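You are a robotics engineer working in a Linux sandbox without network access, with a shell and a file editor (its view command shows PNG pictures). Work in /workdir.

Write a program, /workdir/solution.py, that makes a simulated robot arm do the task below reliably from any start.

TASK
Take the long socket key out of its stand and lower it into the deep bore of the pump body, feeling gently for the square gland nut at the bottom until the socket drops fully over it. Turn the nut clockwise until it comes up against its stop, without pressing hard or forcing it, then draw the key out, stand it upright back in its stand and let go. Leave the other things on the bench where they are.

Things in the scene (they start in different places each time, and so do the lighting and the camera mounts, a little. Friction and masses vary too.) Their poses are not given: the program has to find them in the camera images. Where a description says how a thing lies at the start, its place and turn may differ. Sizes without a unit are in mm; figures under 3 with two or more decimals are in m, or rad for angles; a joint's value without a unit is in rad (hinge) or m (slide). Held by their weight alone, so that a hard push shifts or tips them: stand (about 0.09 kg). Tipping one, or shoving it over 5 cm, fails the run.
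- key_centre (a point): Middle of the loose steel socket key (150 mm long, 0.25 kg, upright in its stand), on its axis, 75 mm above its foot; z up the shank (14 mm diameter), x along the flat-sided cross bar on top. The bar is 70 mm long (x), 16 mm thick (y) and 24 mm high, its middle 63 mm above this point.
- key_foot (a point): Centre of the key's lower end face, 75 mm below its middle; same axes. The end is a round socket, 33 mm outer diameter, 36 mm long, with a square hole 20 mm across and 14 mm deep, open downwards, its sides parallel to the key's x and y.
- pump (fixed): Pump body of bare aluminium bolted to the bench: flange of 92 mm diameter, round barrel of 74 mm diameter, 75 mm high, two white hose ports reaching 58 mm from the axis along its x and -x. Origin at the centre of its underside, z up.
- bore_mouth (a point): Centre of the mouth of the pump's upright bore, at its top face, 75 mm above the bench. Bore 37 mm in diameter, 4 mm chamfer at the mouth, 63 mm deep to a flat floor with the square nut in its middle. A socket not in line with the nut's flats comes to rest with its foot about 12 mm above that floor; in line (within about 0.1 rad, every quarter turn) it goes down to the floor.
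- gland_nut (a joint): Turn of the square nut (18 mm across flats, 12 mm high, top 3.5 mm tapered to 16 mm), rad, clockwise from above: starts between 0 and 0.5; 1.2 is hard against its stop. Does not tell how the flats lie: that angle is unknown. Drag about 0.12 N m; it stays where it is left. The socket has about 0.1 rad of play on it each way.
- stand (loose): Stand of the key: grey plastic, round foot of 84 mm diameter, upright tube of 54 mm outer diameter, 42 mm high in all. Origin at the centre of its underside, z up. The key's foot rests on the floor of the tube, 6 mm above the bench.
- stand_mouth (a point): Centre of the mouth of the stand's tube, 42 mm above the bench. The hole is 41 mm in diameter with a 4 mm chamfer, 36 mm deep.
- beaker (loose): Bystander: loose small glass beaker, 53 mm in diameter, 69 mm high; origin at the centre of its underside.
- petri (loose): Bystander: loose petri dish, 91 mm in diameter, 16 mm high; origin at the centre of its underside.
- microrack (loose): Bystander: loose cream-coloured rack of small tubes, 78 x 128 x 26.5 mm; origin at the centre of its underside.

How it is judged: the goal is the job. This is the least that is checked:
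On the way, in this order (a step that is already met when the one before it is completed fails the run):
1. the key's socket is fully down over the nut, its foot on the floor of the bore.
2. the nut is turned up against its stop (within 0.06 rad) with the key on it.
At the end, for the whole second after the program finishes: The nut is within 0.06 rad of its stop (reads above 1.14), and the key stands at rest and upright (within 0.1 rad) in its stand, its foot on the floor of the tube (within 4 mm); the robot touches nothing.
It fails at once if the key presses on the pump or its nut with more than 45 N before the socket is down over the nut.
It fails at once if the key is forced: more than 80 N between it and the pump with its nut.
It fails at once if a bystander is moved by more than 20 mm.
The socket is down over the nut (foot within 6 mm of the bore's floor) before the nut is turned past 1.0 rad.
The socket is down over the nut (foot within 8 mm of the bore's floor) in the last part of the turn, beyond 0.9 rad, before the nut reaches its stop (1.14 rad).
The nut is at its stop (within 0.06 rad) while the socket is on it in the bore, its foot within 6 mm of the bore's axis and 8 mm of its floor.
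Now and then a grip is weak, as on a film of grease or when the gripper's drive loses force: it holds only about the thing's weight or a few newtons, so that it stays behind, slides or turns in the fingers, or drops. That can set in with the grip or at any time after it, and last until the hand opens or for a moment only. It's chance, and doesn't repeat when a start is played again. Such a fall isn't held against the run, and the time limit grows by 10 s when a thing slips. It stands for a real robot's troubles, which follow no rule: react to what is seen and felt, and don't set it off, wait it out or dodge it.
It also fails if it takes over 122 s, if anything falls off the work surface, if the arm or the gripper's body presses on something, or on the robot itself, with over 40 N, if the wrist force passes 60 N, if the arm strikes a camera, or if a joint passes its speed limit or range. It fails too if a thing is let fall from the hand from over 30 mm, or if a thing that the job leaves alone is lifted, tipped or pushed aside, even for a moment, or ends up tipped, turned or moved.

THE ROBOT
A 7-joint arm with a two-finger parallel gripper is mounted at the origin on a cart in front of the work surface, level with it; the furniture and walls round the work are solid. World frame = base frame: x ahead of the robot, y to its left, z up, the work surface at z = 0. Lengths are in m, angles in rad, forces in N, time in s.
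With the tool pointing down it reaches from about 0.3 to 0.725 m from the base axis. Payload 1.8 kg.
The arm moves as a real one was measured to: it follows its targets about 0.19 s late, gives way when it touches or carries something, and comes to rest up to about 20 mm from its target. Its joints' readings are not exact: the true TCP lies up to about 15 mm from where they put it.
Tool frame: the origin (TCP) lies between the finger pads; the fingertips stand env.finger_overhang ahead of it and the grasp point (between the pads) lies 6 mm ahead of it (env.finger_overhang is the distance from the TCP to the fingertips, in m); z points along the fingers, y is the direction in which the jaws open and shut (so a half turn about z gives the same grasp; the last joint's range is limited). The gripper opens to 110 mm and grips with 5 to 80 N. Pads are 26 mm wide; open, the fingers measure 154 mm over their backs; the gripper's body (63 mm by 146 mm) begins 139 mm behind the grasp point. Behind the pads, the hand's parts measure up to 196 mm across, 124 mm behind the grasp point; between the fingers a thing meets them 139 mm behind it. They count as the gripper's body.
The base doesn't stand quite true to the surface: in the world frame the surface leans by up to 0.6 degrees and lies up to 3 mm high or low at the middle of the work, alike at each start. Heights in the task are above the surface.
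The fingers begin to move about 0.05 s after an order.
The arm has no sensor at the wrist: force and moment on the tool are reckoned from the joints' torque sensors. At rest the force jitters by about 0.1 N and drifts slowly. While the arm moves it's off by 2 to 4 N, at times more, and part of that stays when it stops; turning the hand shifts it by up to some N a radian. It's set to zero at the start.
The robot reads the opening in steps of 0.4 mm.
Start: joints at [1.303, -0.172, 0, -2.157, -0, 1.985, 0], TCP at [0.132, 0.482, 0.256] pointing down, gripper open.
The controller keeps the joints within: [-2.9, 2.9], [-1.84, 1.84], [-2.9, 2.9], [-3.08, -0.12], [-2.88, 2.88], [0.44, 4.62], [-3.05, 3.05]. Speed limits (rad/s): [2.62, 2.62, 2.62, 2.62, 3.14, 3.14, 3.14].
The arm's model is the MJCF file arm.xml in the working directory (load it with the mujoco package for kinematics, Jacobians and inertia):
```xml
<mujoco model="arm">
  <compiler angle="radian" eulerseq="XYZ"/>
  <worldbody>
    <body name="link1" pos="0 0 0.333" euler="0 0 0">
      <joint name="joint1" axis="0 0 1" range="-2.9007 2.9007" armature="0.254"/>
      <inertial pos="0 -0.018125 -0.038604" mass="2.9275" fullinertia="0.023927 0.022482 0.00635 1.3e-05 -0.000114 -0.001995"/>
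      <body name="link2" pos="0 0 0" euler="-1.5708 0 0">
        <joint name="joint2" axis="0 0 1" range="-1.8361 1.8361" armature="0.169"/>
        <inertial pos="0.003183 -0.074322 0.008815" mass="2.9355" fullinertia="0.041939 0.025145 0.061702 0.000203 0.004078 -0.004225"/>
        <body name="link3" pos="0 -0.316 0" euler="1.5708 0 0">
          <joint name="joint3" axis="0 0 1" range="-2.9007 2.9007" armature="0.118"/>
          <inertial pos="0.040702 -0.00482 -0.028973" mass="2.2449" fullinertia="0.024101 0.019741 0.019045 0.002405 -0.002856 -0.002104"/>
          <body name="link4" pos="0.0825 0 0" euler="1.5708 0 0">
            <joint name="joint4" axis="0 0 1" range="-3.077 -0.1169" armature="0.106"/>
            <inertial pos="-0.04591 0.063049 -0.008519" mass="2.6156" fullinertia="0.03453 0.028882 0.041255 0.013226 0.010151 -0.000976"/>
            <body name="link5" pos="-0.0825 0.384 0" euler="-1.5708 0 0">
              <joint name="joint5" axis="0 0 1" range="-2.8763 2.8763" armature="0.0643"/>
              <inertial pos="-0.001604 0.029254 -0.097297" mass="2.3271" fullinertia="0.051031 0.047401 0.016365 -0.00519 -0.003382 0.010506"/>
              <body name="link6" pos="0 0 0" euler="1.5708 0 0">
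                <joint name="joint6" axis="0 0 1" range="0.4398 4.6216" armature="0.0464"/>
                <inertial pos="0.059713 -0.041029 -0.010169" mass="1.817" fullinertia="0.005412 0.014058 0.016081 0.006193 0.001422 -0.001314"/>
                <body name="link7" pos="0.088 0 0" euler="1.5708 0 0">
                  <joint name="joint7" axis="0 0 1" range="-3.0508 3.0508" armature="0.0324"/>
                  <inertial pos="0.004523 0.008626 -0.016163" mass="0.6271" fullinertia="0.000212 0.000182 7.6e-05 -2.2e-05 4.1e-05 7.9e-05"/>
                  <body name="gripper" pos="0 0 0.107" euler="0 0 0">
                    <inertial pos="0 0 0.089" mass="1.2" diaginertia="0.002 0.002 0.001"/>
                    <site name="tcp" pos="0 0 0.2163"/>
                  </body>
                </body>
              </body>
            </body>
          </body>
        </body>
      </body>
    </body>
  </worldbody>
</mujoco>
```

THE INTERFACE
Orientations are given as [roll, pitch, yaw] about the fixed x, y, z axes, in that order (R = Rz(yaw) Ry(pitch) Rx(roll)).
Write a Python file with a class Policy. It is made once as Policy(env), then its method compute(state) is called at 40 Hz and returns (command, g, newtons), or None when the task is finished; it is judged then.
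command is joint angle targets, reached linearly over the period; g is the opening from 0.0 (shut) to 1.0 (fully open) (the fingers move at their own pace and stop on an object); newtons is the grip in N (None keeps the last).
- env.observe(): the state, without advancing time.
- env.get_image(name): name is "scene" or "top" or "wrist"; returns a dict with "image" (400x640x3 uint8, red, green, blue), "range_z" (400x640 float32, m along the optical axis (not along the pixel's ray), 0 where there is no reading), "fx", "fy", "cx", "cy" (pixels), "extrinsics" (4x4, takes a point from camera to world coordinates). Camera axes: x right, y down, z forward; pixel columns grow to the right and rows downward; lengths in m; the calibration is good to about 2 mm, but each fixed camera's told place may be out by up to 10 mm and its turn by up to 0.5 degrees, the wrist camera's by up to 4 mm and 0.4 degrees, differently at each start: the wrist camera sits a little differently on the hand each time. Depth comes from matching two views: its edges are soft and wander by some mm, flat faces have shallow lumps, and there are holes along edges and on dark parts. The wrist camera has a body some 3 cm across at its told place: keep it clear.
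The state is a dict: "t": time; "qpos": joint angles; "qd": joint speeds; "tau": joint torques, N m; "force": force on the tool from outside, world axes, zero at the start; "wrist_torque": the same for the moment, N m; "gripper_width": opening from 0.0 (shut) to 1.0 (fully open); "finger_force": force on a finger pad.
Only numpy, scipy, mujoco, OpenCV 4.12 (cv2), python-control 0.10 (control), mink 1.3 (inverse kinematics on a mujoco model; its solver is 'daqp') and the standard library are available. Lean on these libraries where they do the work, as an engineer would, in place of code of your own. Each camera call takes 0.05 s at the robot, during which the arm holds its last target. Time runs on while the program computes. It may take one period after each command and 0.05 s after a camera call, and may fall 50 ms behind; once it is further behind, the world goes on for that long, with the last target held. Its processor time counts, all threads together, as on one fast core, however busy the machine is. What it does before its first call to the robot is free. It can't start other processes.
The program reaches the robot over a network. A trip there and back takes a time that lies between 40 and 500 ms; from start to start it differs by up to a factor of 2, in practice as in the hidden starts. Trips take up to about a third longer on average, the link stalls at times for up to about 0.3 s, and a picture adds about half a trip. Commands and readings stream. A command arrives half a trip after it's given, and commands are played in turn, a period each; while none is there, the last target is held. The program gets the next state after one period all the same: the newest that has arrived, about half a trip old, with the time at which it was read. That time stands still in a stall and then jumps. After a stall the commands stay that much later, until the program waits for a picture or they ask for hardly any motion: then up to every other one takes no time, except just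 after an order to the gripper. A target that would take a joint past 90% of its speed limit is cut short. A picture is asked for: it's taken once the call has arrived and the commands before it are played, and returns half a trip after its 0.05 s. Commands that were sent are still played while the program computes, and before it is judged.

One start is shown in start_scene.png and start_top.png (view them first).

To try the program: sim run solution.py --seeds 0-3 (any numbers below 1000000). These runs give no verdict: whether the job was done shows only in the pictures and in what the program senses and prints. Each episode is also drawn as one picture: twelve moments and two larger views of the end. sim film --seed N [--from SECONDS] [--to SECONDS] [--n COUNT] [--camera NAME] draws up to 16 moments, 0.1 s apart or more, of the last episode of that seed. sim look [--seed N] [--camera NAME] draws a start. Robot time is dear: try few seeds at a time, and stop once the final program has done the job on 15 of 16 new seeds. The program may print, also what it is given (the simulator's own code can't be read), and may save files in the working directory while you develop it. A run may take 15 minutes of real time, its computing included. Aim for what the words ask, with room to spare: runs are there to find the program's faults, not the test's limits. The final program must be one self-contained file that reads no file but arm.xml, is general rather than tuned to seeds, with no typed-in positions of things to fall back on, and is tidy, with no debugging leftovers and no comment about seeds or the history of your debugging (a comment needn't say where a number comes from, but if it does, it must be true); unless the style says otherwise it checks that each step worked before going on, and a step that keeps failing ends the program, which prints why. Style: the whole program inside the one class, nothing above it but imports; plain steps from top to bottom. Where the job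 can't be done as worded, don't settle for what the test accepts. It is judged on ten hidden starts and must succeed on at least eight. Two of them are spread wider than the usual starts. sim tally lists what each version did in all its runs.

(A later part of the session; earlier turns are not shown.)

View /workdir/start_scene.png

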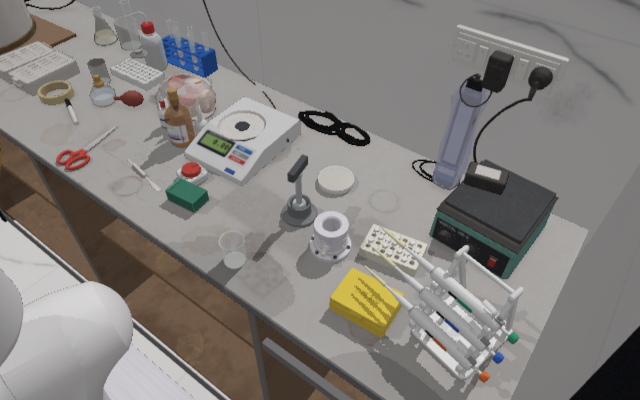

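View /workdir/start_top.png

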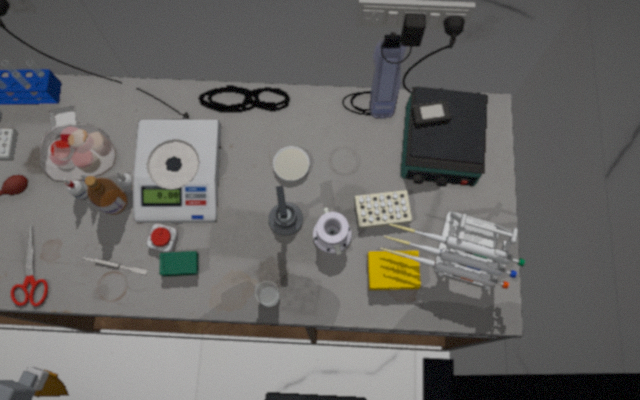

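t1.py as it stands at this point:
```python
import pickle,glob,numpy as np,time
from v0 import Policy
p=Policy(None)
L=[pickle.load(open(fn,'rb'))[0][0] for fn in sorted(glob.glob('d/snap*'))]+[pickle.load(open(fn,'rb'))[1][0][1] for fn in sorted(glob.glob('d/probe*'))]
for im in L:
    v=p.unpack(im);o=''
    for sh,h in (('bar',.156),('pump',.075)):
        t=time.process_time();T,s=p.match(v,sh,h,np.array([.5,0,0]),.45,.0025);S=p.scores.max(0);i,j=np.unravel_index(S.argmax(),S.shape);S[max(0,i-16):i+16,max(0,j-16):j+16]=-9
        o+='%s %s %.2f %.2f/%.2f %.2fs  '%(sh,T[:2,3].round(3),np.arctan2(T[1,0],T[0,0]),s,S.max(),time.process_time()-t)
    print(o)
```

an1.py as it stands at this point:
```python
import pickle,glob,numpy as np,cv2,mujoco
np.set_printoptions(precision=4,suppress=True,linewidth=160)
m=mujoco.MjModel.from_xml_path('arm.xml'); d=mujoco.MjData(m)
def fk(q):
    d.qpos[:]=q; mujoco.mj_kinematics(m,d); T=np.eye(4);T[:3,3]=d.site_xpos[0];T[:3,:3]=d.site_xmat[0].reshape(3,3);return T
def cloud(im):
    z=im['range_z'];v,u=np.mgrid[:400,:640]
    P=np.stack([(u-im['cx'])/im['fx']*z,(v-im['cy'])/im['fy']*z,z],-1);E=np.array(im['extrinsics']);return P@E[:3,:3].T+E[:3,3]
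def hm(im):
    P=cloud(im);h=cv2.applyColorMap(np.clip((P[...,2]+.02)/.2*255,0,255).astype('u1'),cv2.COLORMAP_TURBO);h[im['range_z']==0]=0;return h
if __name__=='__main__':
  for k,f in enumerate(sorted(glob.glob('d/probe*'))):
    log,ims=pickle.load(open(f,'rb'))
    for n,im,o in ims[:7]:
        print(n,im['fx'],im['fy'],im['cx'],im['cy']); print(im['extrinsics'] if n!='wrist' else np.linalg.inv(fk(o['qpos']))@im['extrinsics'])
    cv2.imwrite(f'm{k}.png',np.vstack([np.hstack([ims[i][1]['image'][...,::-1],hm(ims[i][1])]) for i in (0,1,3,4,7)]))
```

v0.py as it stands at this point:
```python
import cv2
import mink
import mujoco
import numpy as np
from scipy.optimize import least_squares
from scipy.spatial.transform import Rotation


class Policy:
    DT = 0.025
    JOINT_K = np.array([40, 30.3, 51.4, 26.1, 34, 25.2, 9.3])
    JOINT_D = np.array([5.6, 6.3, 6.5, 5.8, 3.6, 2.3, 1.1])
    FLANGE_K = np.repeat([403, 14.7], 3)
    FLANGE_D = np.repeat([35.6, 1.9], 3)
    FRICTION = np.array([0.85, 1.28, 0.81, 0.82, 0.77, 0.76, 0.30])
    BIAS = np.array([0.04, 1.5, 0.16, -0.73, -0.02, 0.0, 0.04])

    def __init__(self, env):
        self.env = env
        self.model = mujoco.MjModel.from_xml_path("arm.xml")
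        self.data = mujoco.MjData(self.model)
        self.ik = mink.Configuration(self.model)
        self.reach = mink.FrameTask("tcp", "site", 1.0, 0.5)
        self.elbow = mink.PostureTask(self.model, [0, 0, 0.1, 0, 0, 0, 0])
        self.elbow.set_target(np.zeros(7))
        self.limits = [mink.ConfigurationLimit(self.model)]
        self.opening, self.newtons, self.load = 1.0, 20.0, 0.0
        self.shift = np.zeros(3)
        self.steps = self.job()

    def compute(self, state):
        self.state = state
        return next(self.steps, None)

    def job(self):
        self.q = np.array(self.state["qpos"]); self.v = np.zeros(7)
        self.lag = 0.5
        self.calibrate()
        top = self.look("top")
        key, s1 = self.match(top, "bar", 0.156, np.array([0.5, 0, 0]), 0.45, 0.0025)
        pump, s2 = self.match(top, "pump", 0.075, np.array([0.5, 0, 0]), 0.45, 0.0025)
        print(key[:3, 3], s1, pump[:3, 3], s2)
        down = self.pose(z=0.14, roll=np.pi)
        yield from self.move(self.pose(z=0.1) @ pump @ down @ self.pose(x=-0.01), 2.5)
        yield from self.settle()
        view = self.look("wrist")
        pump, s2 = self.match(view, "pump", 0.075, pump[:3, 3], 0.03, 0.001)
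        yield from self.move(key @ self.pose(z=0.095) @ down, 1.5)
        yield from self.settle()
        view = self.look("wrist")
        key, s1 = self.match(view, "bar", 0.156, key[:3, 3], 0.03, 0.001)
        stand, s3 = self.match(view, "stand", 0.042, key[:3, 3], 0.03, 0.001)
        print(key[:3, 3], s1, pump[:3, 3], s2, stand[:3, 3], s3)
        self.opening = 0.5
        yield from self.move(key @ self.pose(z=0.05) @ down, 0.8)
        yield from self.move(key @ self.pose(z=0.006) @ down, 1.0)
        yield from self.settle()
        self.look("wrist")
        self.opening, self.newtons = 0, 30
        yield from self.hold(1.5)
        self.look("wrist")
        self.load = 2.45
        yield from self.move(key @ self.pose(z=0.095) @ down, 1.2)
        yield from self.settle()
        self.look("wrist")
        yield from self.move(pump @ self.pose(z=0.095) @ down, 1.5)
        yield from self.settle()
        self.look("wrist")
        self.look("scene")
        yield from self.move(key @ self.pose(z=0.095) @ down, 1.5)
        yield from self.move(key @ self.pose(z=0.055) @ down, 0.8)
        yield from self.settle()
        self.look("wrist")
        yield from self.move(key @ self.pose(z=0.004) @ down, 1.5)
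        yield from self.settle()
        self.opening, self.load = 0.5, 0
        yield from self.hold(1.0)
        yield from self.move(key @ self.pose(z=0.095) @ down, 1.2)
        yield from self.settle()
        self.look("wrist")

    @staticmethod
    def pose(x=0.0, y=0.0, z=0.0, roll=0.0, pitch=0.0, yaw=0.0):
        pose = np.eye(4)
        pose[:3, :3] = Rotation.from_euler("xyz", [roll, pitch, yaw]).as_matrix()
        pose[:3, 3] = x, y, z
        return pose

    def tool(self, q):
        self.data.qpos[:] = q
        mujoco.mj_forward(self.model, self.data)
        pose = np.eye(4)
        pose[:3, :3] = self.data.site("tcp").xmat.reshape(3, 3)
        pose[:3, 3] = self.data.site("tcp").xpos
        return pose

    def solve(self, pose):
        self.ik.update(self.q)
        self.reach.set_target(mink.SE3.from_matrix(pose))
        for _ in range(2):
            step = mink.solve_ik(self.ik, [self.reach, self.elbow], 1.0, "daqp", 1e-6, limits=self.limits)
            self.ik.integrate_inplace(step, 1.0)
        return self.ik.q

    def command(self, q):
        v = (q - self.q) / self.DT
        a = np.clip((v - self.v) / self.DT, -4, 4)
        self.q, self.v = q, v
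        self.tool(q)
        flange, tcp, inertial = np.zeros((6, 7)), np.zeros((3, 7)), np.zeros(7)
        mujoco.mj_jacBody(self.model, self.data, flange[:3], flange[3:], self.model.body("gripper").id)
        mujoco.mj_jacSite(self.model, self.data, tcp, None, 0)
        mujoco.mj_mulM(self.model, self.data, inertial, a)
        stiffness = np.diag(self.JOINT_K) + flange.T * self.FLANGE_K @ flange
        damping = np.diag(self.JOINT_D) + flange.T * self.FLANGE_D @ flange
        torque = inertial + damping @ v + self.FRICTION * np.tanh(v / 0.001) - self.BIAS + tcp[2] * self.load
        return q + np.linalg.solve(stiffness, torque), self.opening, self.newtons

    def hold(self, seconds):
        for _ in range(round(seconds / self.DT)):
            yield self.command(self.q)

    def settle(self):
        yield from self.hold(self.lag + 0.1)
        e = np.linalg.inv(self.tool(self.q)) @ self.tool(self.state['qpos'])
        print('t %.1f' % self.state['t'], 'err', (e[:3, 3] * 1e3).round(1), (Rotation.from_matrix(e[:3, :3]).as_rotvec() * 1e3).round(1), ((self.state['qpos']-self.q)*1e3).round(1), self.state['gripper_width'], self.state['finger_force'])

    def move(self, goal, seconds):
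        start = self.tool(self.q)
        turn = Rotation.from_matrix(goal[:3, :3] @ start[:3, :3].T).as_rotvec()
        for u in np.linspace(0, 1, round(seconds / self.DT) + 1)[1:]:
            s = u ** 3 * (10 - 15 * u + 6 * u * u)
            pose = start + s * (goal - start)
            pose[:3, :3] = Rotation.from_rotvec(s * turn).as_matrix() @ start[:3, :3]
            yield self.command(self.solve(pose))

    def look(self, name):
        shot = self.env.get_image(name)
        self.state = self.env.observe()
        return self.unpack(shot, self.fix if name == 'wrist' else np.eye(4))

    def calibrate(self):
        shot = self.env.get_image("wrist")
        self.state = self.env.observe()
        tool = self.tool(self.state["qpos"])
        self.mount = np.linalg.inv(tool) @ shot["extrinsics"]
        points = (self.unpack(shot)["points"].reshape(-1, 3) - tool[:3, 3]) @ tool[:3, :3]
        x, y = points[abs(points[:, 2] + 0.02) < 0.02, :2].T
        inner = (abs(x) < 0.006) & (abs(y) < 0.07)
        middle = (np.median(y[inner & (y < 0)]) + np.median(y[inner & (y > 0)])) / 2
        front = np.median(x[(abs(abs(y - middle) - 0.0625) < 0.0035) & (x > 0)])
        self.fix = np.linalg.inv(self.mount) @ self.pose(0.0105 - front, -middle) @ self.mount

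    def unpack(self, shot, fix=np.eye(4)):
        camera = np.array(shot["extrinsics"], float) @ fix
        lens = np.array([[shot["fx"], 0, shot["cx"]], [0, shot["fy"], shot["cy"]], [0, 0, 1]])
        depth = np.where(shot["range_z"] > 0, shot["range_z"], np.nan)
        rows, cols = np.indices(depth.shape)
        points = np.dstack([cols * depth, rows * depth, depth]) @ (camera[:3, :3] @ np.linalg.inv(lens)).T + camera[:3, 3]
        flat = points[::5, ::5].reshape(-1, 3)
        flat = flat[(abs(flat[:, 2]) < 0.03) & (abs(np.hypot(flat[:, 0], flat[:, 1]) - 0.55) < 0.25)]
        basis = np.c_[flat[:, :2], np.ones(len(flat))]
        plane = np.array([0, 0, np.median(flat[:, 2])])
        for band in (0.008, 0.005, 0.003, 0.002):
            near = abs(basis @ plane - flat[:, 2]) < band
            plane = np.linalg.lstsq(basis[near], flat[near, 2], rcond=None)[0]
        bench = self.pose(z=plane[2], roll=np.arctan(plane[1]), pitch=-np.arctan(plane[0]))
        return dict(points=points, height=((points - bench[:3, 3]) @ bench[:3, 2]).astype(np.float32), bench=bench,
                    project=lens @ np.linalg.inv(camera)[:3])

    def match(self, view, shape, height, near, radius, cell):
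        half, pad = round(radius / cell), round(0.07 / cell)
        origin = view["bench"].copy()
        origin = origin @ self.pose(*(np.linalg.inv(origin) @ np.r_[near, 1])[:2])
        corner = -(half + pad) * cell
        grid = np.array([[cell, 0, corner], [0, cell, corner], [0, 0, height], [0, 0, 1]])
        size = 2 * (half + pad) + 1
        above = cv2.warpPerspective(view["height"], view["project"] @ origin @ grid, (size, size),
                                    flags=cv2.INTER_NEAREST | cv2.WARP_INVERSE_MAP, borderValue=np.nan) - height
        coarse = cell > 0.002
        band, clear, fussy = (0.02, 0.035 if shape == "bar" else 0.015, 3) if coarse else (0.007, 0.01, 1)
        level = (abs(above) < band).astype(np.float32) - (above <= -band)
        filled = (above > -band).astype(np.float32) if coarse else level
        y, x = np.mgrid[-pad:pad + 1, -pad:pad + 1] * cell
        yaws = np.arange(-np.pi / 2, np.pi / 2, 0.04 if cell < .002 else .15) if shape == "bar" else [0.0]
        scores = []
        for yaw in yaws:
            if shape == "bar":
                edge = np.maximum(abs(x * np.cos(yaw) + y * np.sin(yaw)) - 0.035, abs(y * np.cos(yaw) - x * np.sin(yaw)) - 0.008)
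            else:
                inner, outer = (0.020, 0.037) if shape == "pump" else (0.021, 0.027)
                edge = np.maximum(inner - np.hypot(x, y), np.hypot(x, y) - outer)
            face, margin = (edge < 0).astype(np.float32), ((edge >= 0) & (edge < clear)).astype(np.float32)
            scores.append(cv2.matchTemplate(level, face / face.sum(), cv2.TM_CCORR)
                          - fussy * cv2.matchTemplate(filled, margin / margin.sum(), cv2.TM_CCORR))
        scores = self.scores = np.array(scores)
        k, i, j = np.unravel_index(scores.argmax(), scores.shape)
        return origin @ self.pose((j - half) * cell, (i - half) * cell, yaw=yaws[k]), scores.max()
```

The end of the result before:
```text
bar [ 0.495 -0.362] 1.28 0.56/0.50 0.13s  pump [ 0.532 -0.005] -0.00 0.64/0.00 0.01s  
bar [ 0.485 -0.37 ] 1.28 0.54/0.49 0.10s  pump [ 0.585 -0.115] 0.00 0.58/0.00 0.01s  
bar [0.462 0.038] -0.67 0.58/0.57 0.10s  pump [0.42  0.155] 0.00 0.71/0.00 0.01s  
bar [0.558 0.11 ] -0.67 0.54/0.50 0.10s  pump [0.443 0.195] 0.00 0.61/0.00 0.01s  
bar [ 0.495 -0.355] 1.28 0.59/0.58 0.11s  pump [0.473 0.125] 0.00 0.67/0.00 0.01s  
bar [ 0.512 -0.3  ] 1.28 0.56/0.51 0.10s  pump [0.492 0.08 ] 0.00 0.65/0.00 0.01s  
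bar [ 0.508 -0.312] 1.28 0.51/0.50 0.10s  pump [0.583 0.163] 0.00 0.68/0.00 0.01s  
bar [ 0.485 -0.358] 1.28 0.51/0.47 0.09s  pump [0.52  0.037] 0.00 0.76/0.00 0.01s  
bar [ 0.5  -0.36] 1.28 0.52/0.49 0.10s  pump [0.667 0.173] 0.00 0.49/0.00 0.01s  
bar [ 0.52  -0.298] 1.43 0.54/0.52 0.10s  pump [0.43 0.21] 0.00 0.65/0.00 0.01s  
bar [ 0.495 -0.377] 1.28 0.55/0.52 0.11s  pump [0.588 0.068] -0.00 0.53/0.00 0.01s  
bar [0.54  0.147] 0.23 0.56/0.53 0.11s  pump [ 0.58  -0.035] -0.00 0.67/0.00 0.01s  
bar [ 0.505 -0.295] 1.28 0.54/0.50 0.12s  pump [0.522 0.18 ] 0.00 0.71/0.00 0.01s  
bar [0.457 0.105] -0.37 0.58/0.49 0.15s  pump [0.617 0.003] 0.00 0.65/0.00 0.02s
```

```bash
cd /workdir; python - <<'E'
s=open('v0.py').read()
s=s.replace("filled = (above > -band).astype","filled = (above > -0.4 * height).astype").replace("((edge >= 0) & (edge < clear))","((edge >= (0.006 if coarse else 0)) & (edge < clear))").replace('0.035 if shape == "bar" else 0.015, 3)','0.035 if shape == "bar" else 0.015, 4 if shape == "bar" else 1)')
open('v0.py','w').write(s)
E
python t1.py
```

```text
bar [0.495 0.108] 0.23 0.42/0.00 0.15s  pump [ 0.532 -0.005] -0.00 0.83/0.28 0.02s  
bar [0.518 0.153] -0.07 0.46/0.00 0.13s  pump [ 0.583 -0.112] 0.00 0.93/0.27 0.02s  
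bar [0.462 0.038] -0.67 0.58/0.00 0.13s  pump [0.42  0.155] 0.00 0.86/0.31 0.01s  
bar [0.558 0.11 ] -0.67 0.53/0.00 0.13s  pump [0.443 0.195] 0.00 0.75/0.27 0.02s  
bar [0.623 0.09 ] 0.38 0.16/0.00 0.14s  pump [0.473 0.125] 0.00 0.90/0.28 0.02s  
bar [0.61  0.133] -0.07 0.51/0.00 0.13s  pump [0.492 0.08 ] 0.00 0.81/0.26 0.02s  
bar [0.51  0.025] -0.07 0.33/0.00 0.12s  pump [0.583 0.163] 0.00 0.91/0.27 0.02s  
bar [0.58  0.155] -0.37 0.42/0.00 0.12s  pump [0.52  0.037] 0.00 0.94/0.28 0.02s  
bar [ 0.442 -0.027] 0.38 0.38/0.00 0.12s  pump [0.667 0.173] 0.00 0.75/0.31 0.01s  
bar [0.53  0.132] -0.07 0.40/0.00 0.13s  pump [0.43 0.21] 0.00 0.83/0.17 0.02s  
bar [0.468 0.063] 0.23 0.37/0.00 0.13s  pump [0.588 0.068] -0.00 0.72/0.27 0.02s  
bar [0.54  0.147] 0.23 0.56/0.00 0.13s  pump [ 0.58  -0.035] -0.00 0.83/0.25 0.02s  
bar [0.585 0.04 ] -0.22 0.46/0.00 0.13s  pump [0.522 0.18 ] 0.00 0.89/0.26 0.01s  
bar [0.457 0.105] -0.37 0.59/0.00 0.12s  pump [0.617 0.003] 0.00 0.95/0.27 0.02s
```

```bash
cd /workdir; python - <<'E'
s=open('v0.py').read()
s=s.replace("level = (abs(above) < band).astype(np.float32) - (above <= -band)","level = (abs(above) < band).astype(np.float32) - (0 if coarse else (above <= -band))").replace("(0.02, 0.035 if","(0.025, 0.035 if")
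open('v0.py','w').write(s)
E
python t1.py; cat v0.py wrap.txt > dev.py; sim run dev.py --seeds 11-12
```

```text
bar [0.497 0.108] 0.23 0.70/0.14 0.10s  pump [ 0.535 -0.005] -0.00 0.92/0.35 0.01s  
bar [0.52 0.15] -0.07 0.71/0.15 0.09s  pump [ 0.583 -0.112] 0.00 0.97/0.33 0.01s  
bar [0.465 0.035] -0.52 0.71/0.14 0.09s  pump [0.42  0.155] 0.00 0.94/0.38 0.01s  
bar [0.55  0.113] -0.52 0.72/0.06 0.10s  pump [0.44  0.195] 0.00 0.93/0.34 0.01s  
bar [0.62  0.088] 0.23 0.54/0.15 0.09s  pump [0.473 0.123] 0.00 0.96/0.40 0.01s  
bar [0.61  0.133] -0.07 0.73/0.15 0.09s  pump [0.492 0.08 ] 0.00 0.92/0.35 0.01s  
bar [0.505 0.025] -0.07 0.62/0.09 0.11s  pump [0.583 0.163] 0.00 0.95/0.36 0.01s  
bar [0.58  0.155] -0.37 0.68/0.14 0.09s  pump [0.52  0.037] 0.00 0.99/0.35 0.01s  
bar [ 0.442 -0.03 ] 0.38 0.66/0.09 0.09s  pump [0.665 0.173] 0.00 0.89/0.38 0.01s  
bar [0.525 0.132] -0.07 0.68/0.22 0.09s  pump [0.43 0.21] 0.00 0.94/0.40 0.01s  
bar [0.468 0.063] 0.08 0.69/0.13 0.09s  pump [0.59  0.068] -0.00 0.89/0.37 0.01s  
bar [0.537 0.147] 0.23 0.72/0.14 0.09s  pump [ 0.577 -0.035] -0.00 0.93/0.36 0.01s  
bar [0.59  0.038] -0.22 0.65/0.15 0.11s  pump [0.522 0.18 ] 0.00 0.96/0.37 0.01s  
bar [0.457 0.105] -0.22 0.71/0.11 0.12s  pump [0.617 0.003] 0.00 0.98/0.36 0.01s  
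seed 11: ran (28.29 s, 0.12 s of it while the program computed)
  peaks (forces smoothed over 0.04 s; joint_speed as a share of its limit): {'wrist_N': 4.66, 'joint_speed': 0.53}
  printed:
    [0.51750552 0.147503   0.00075595] 0.7344633 [ 0.58250897 -0.11499599  0.00104411] 0.9574313
    t 4.0 err [ 0.8 -0.3 -0.1] [ 1.3 -0.2  0.5] [-0.3  2.4  0.5  3.5  1.3 -1.5  0.1] 0.9999004524886879 0.0
    t 6.7 err [1.1 0.4 0.2] [-0.7  0.3  0.6] [-1.5  2.8  0.4  2.8 -0.8  0.1 -0. ] 0.9999004524886879 0.0
    [0.54539821 0.14560274 0.00733225] 1.7098448 [ 0.6054159  -0.12481226  0.00854443] 1.7191906 [0.54439836 0.14560274 0.00731532] 0.9276917
    t 9.7 err [0.3 0.4 0.2] [-0.5 -0.6 -0.3] [-1.1  1.4  0.4  1.5 -0.4 -0.8 -0.7] 0.5015475113122172 0.0
    t 14.1 err [ 0.3  0.4 -0.5] [-1.   0.1  0.2] [-0.8  0.3  0.4  1.8 -1.1 -1.8  0.2] 0.12778280542986425 29.99928856879869
    t 16.8 err [ 1.   0.1 -0.6] [-0.3  0.7 -0.4] [-0.2  2.2  0.4  4.4 -0.2 -1.5 -0.2] 0.12458823529411765 29.999616354623413
    t 20.8 err [0.5 0.4 0.5] [-0.7 -0.1  0.1] [-1.   1.6  0.3  0.8 -0.7  0.4 -0.3] 0.12458823529411765 29.99959562618642
    t 23.4 err [ 2.3  0.2 -6.8] [ 0.9  5.4 -0.8] [ -1.2  -7.3   0.3   8.1  -0.9 -10.   -1.4] 0.12458823529411765 29.999877007282976
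    t 26.2 err [-0.2  0.5 -0.3] [-1.1 -0.8  0.3] [-0.7 -0.4  0.4  0.7 -0.9 -2.2  0.3] 0.5015475113122172 0.0
    LOG d/run_17415898115.pk
seed 12: ran (27.92 s, 0.12 s of it while the program computed)
  peaks (forces smoothed over 0.04 s; joint_speed as a share of its limit): {'wrist_N': 4.55, 'joint_speed': 0.27}
  printed:
    [ 0.5525023   0.11250155 -0.00087618] 0.76641595 [ 0.44000234  0.19500146 -0.00103331] 0.8867736
    t 4.0 err [ 0.6  0.7 -0. ] [-0.9 -1.3  1.1] [-1.8  2.1  0.   2.5 -0.3 -1.9 -0.5] 0.9999004524886879 0.0
    t 6.6 err [0.5 0.2 0.1] [-2.1 -1.   0.8] [-0.5  2.8 -0.   3.6 -1.1 -3.   0.8] 0.9999004524886879 0.0
    [0.5662187  0.10063367 0.01417628] 1.669888 [0.45073996 0.18806165 0.01352052] 1.6441022 [0.5662187  0.10063367 0.01417628] 0.90147537
    t 9.7 err [0.1 0.4 0.4] [-2.  -0.9  0.3] [-0.3  1.6  0.   1.4 -0.9 -1.9  0.5] 0.5015475113122172 0.0
    t 14.0 err [0.  1.  1.2] [-4.1 -1.2  0.8] [-0.3  2.2  0.   0.5 -2.2 -2.2  1.4] 0.12778280542986425 29.949990699678892
    t 16.6 err [-1.6  1.6  0.4] [-3.2 -0.1 -1.5] [-0.1 -4.6  0.  -5.7 -3.2 -0.3 -0.1] 0.12778280542986425 29.949977953347116
    t 20.5 err [-0.2  0.9  2.5] [-3.8 -2.2  0.2] [-0.3  3.7  0.  -0.9 -1.3  0.3  0.6] 0.12778280542986425 29.94998008456605
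    t 23.1 err [ 0.3 -0.1 -1.7] [-0.6 -0.4 -0.1] [-0.1 -0.9  0.   3.7 -0.1 -5.2 -0.1] 0.12778280542986425 29.962831904013
    t 25.9 err [ 0.   1.  -0.6] [-2.7 -0.1  0.6] [-0.3 -0.6 -0.   1.1 -2.  -3.7  1. ] 0.5015475113122172 0.0
    LOG d/run_17413501806.pk
seed 11 drawn, picture: /workdir/pics/film_17_11.png
seed 12 drawn, picture: /workdir/pics/film_17_12.png
2 run
```

```bash
cd /workdir; cat > show.py <<'E'
from an1 import *
import sys
log,ims,dbg=pickle.load(open(sys.argv[1],'rb'));idx=[int(i) for i in sys.argv[2:]]
print([(i,x[0],round(x[2]['t'],1)) for i,x in enumerate(ims)])
def hm2(im):
    P=cloud(im);h=cv2.applyColorMap(np.clip((P[...,2])/.3*255,0,255).astype('u1'),cv2.COLORMAP_TURBO);h[im['range_z']==0]=0;return h
cv2.imwrite('m.png',np.vstack([np.hstack([ims[i][1]['image'][...,::-1],hm2(ims[i][1])]) for i in idx]))
E
python show.py d/run_17415898115.pk 3 5 6 7 9
```

View /workdir/m.png

View /workdir/pics/film_17_11.png

```text
[(0, 'wrist', 0.4), (1, 'top', 0.9), (2, 'wrist', 4.6), (3, 'wrist', 7.2), (4, 'wrist', 10.3), (5, 'wrist', 12.3), (6, 'wrist', 14.7), (7, 'wrist', 17.3), (8, 'scene', 17.9), (9, 'wrist', 21.4), (10, 'wrist', 26.8)]
```

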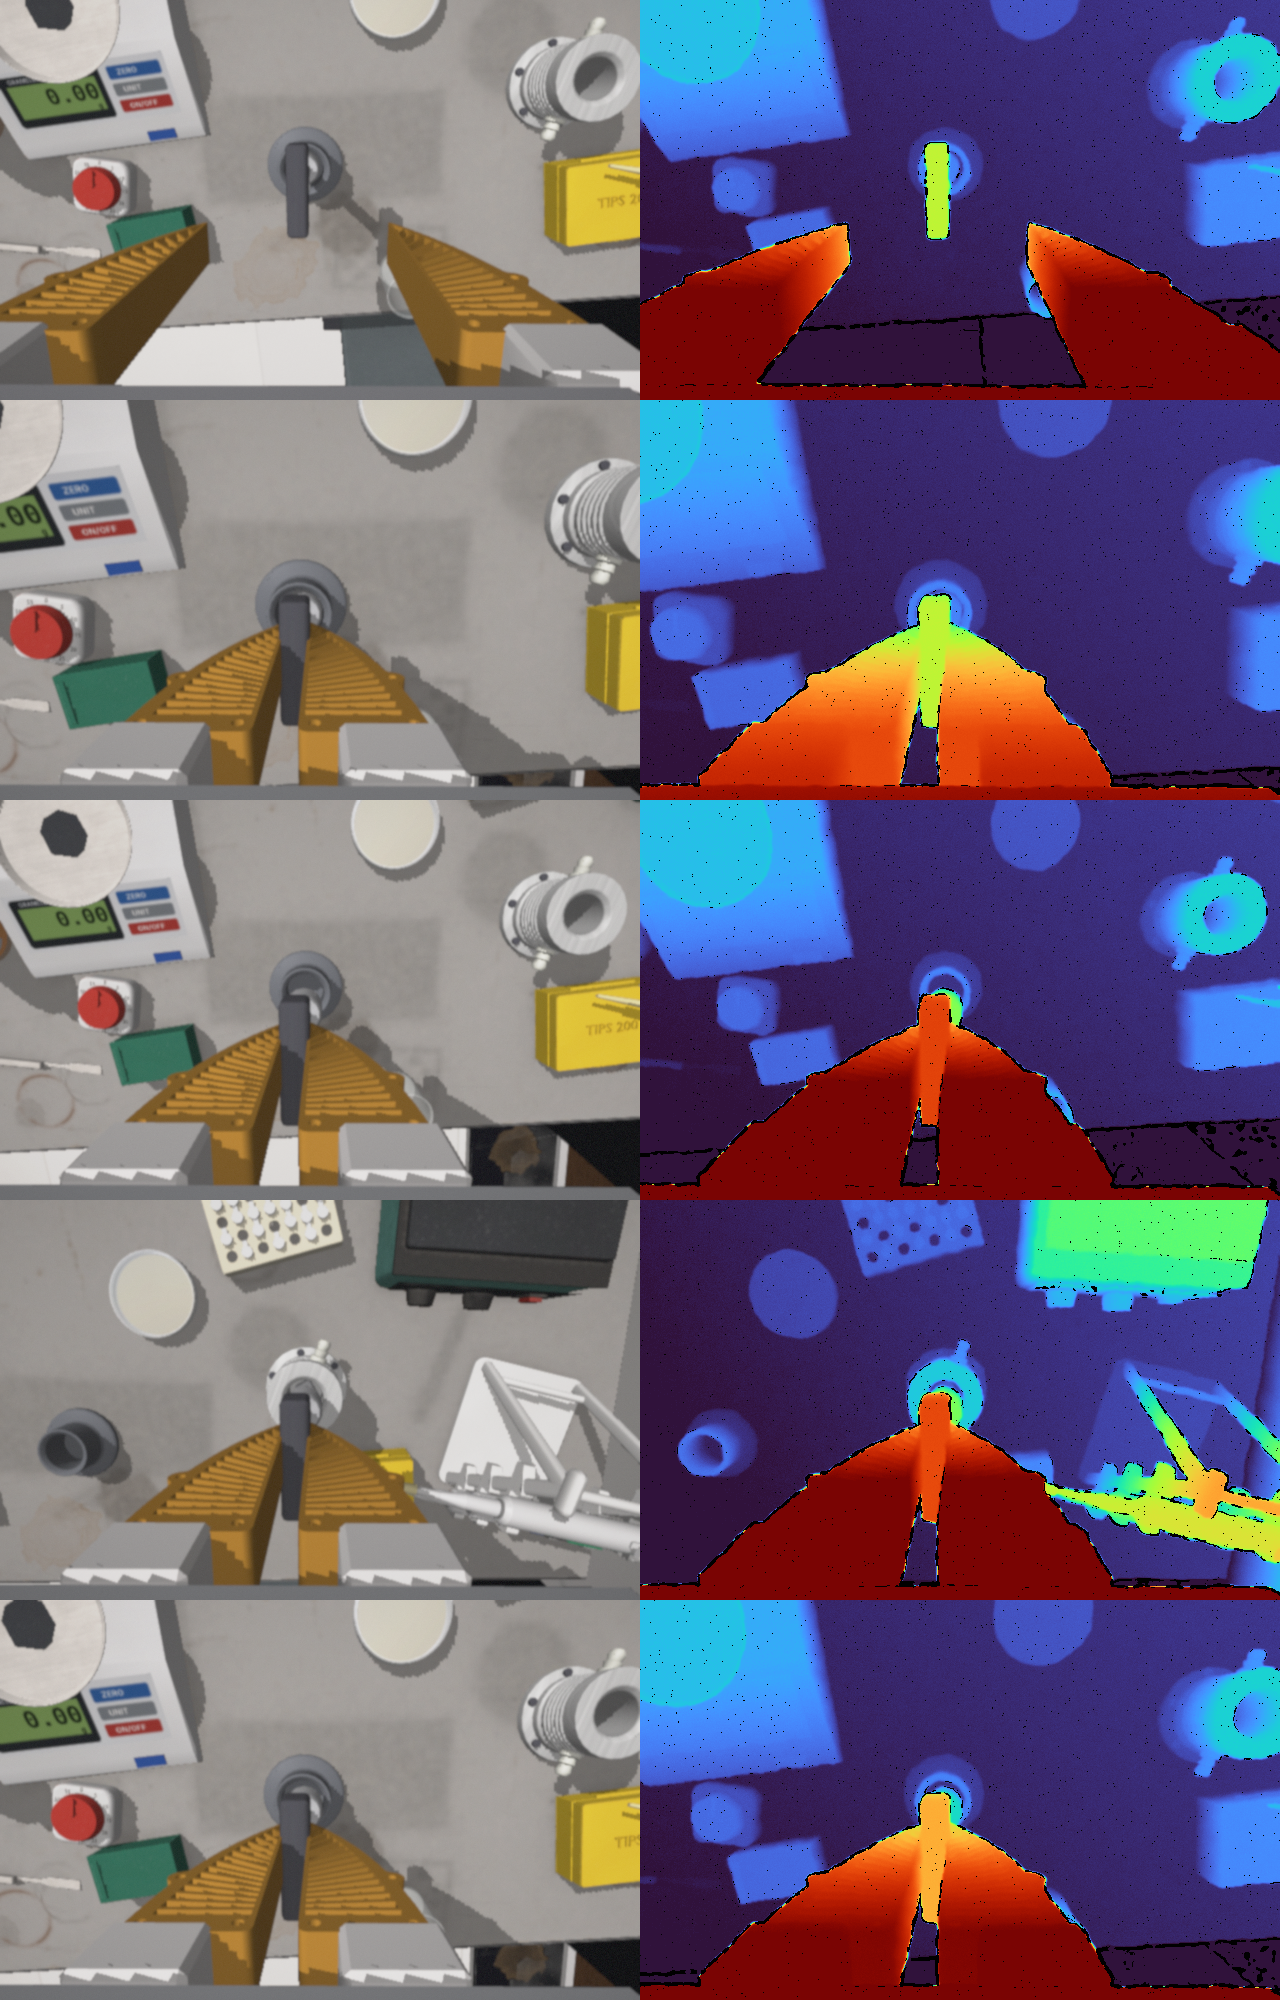

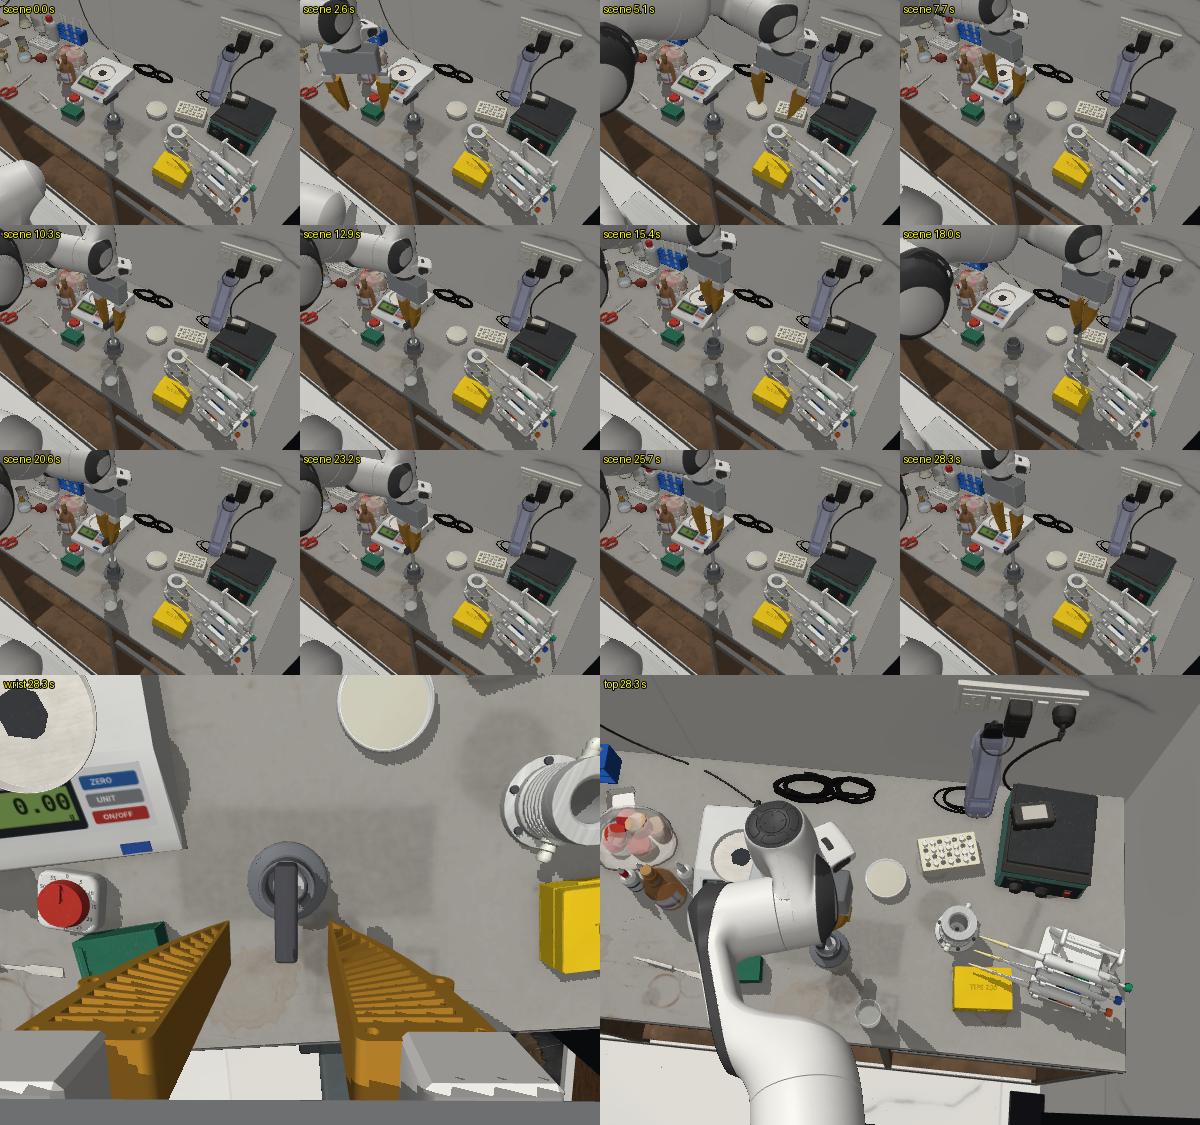

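```bash
cd /workdir; cat > t2.py <<'E'
import pickle,sys,numpy as np,matplotlib.pyplot as plt
from v0 import Policy
np.set_printoptions(precision=4,suppress=True,linewidth=160)
class E:
    def get_image(s,n):return s.x[1]
    def observe(s):return s.x[2]
f,a=plt.subplots(4,5,figsize=(22,18))
for k,fn in enumerate(sys.argv[1:]):
    log,ims,_=pickle.load(open(fn,'rb'));e=E();p=Policy(e);e.x=ims[0];p.calibrate()
    for n,i in enumerate((4,5,6,7,9)):
        e.x=ims[i];v=p.look('wrist');T=p.tool(p.state['qpos']);S=(v['points'].reshape(-1,3)-T[:3,3])@T[:3,:3]
        S=S[(abs(S[:,0])<.06)&(abs(S[:,1])<.02)&(S[:,2]>-.04)&(S[:,2]<.16)]
        B=S[(abs(S[:,1])<.004)&(S[:,2]<.01)]
        a[2*k,n].scatter(S[:,0],-S[:,2],c=S[:,1],s=1);a[2*k,n].axis('equal');a[2*k,n].grid()
        a[2*k+1,n].plot(B[:,0],-B[:,2],'.',ms=2);a[2*k+1,n].set_ylim(0,.025);a[2*k+1,n].grid()
        foot=T@p.pose(z=.14,roll=np.pi)
        for sh,h in (('pump',.075),('stand',.042)):
            W,s=p.match(v,sh,h,foot[:3,3],.02,.001);print(k,i,sh,W[:3,3],s,foot[:3,3])
plt.tight_layout();plt.savefig('m.png',dpi=80)
E
python t2.py d/run_17415898115.pk d/run_17413501806.pk
```

View /workdir/m.png

```text
0 4 pump [0.5316 0.1331 0.007 ] 0.236808 [0.5455 0.1452 0.0131]
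0 4 stand [0.5436 0.1481 0.0069] 1.1245375 [0.5455 0.1452 0.0131]
0 5 pump [0.5327 0.1341 0.007 ] 0.12821144 [0.5456 0.1452 0.0131]
0 5 stand [0.5437 0.1471 0.007 ] 0.8329805 [0.5456 0.1452 0.0131]
0 6 pump [0.5258 0.162  0.0067] 0.13591716 [0.5441 0.1465 0.1029]
0 6 stand [0.5438 0.145  0.0073] 0.990682 [0.5441 0.1465 0.1029]
0 7 pump [ 0.6056 -0.1249  0.0085] 1.151444 [ 0.6054 -0.1225  0.1042]
0 7 stand [ 0.6176 -0.1289  0.0088] 0.29733506 [ 0.6054 -0.1225  0.1042]
0 9 pump [0.5258 0.1391 0.0069] 0.15981546 [0.5448 0.1459 0.0618]
0 9 stand [0.5438 0.1461 0.0071] 1.003206 [0.5448 0.1459 0.0618]
1 4 pump [0.5508 0.0961 0.0131] 0.2163808 [0.5657 0.1001 0.0197]
1 4 stand [0.5658 0.1011 0.0134] 0.9206808 [0.5657 0.1001 0.0197]
1 5 pump [0.5459 0.1201 0.0128] 0.14826798 [0.5658 0.1002 0.0198]
1 5 stand [0.5649 0.1011 0.0134] 0.77835214 [0.5658 0.1002 0.0198]
1 6 pump [0.5482 0.1194 0.0137] 0.17364442 [0.5634 0.1003 0.1079]
1 6 stand [0.5662 0.1004 0.0143] 0.9007639 [0.5634 0.1003 0.1079]
1 7 pump [0.4512 0.189  0.0135] 1.1143181 [0.4475 0.1864 0.108 ]
1 7 stand [0.4632 0.185  0.0137] 0.28489304 [0.4475 0.1864 0.108 ]
1 9 pump [0.5551 0.1188 0.0135] 0.15754502 [0.564  0.1002 0.0667]
1 9 stand [0.566  0.1008 0.0139] 0.901569 [0.564  0.1002 0.0667]
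```

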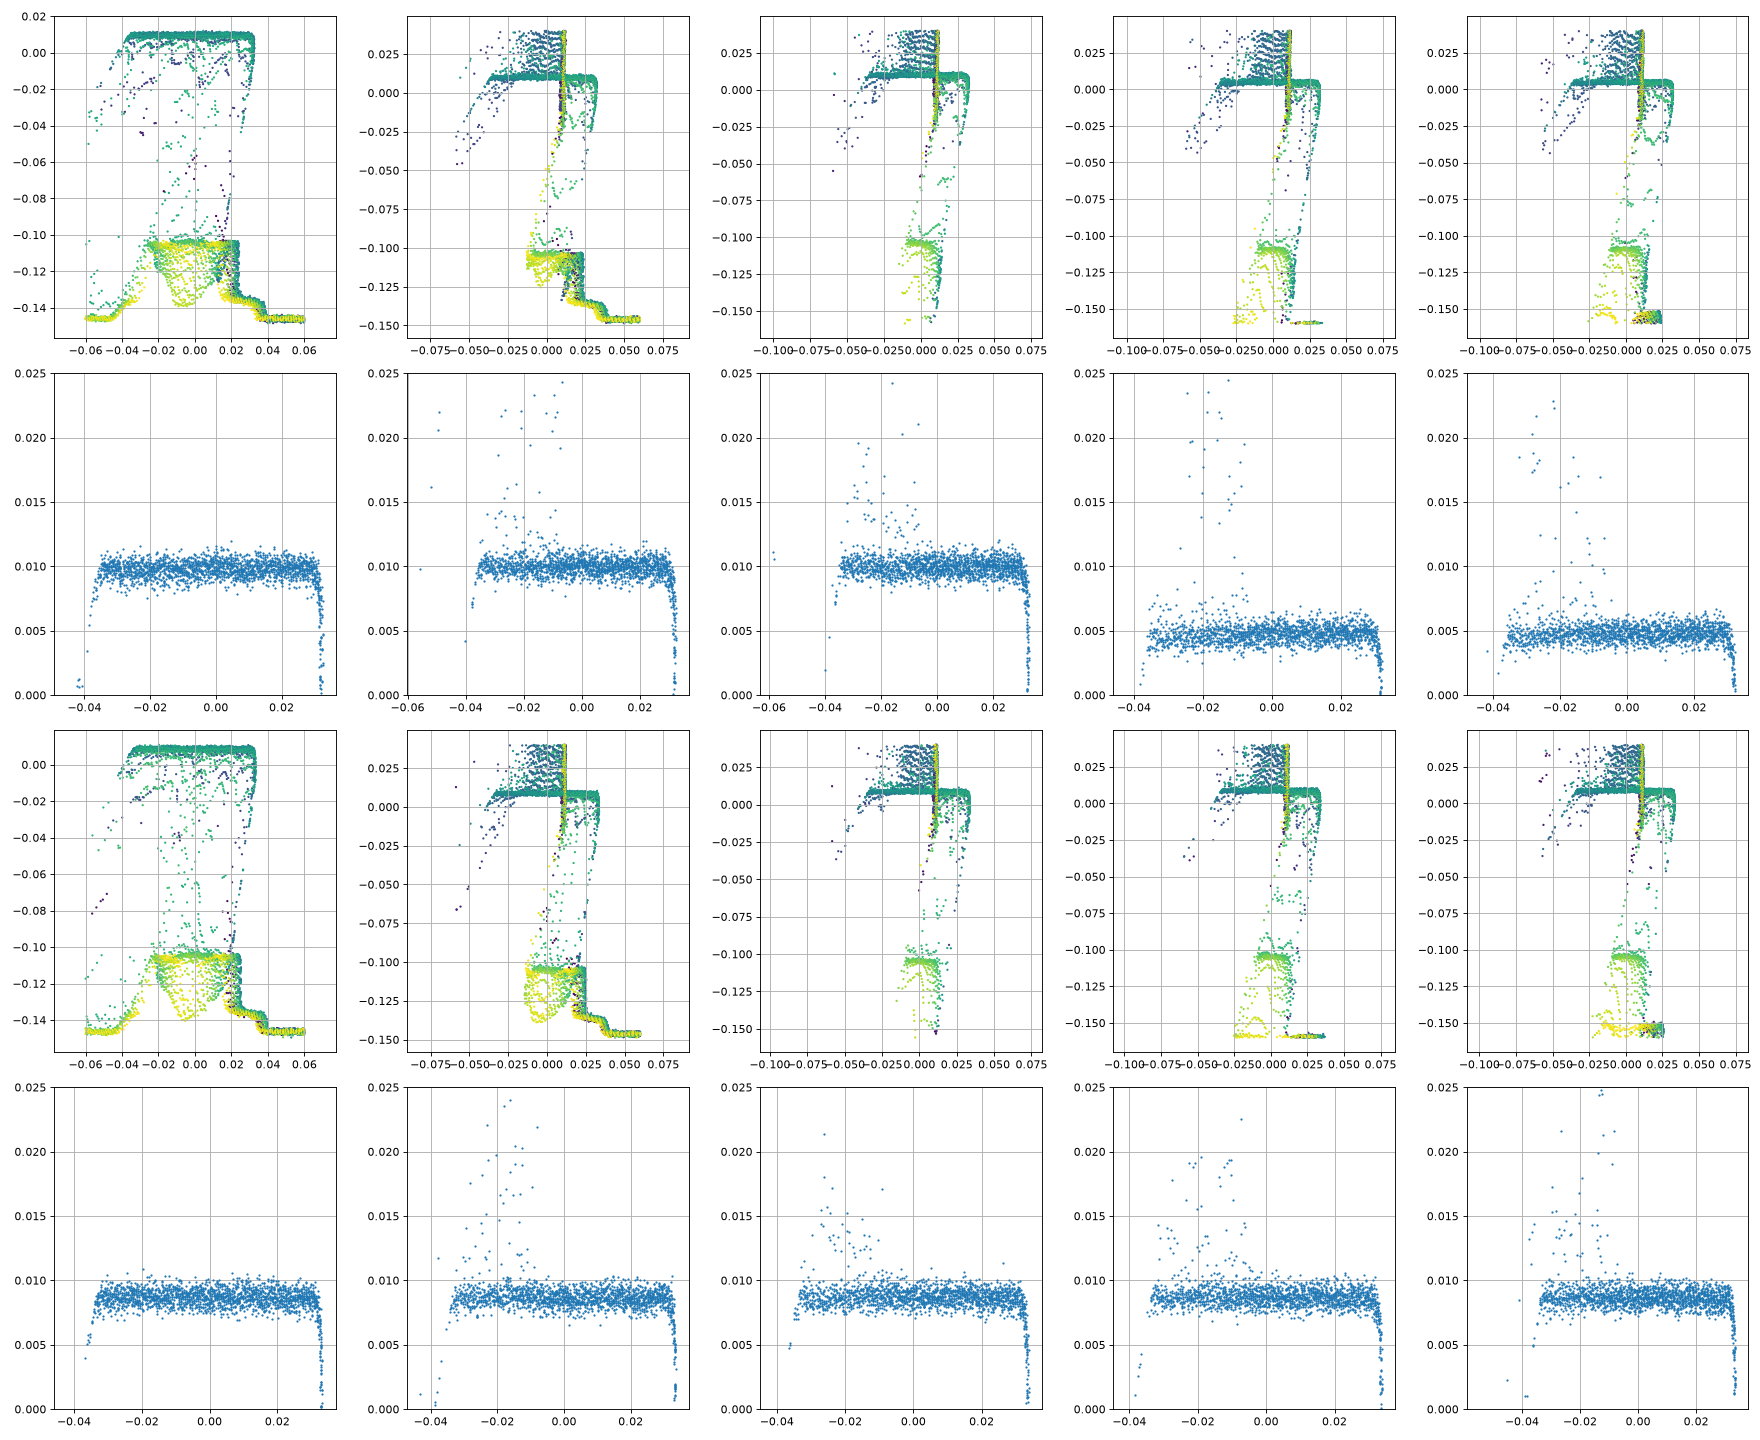

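```bash
cd /workdir; cat > plot.py <<'E'
import pickle,sys,numpy as np,matplotlib.pyplot as plt
from an1 import fk
log,ims,dbg=pickle.load(open(sys.argv[1],'rb'))
t=np.array([l[0]['t'] for l in log]);lo,hi=[float(x) for x in sys.argv[2:4]] if len(sys.argv)>3 else (0,200)
log=[l for l in log if lo<=l[0]['t']<=hi];t=np.array([l[0]['t'] for l in log]);g=lambda k:np.array([l[0][k] for l in log])
T=np.array([fk(l[0]['qpos']) for l in log]);R=np.array([fk(l[2]) for l in log]);yaw=lambda T:np.unwrap(np.arctan2(T[:,1,0],T[:,0,0]))
f,a=plt.subplots(4,2,figsize=(18,14),sharex=True);a=a.ravel()
a[0].plot(t,T[:,2,3],t,R[:,2,3]);a[0].set_title('z');a[1].plot(t,yaw(T),t,yaw(R));a[1].set_title('yaw')
a[2].plot(t,g('gripper_width')*110);a[2].set_ylim(10,26);a[3].plot(t,g('finger_force'),t,[l[1][2] for l in log]);a[4].plot(t,g('force'));a[5].plot(t,g('wrist_torque')[:,2],t,g('tau')[:,6])
a[6].plot(t,(T-R)[:,:2,3]*1e3);a[6].set_ylim(-10,10);a[7].plot(t,g('qd')[:,6])
for x in a:x.grid()
plt.tight_layout();plt.savefig('m.png',dpi=85)
E
python plot.py d/run_17415898115.pk 9 27
```

View /workdir/m.png

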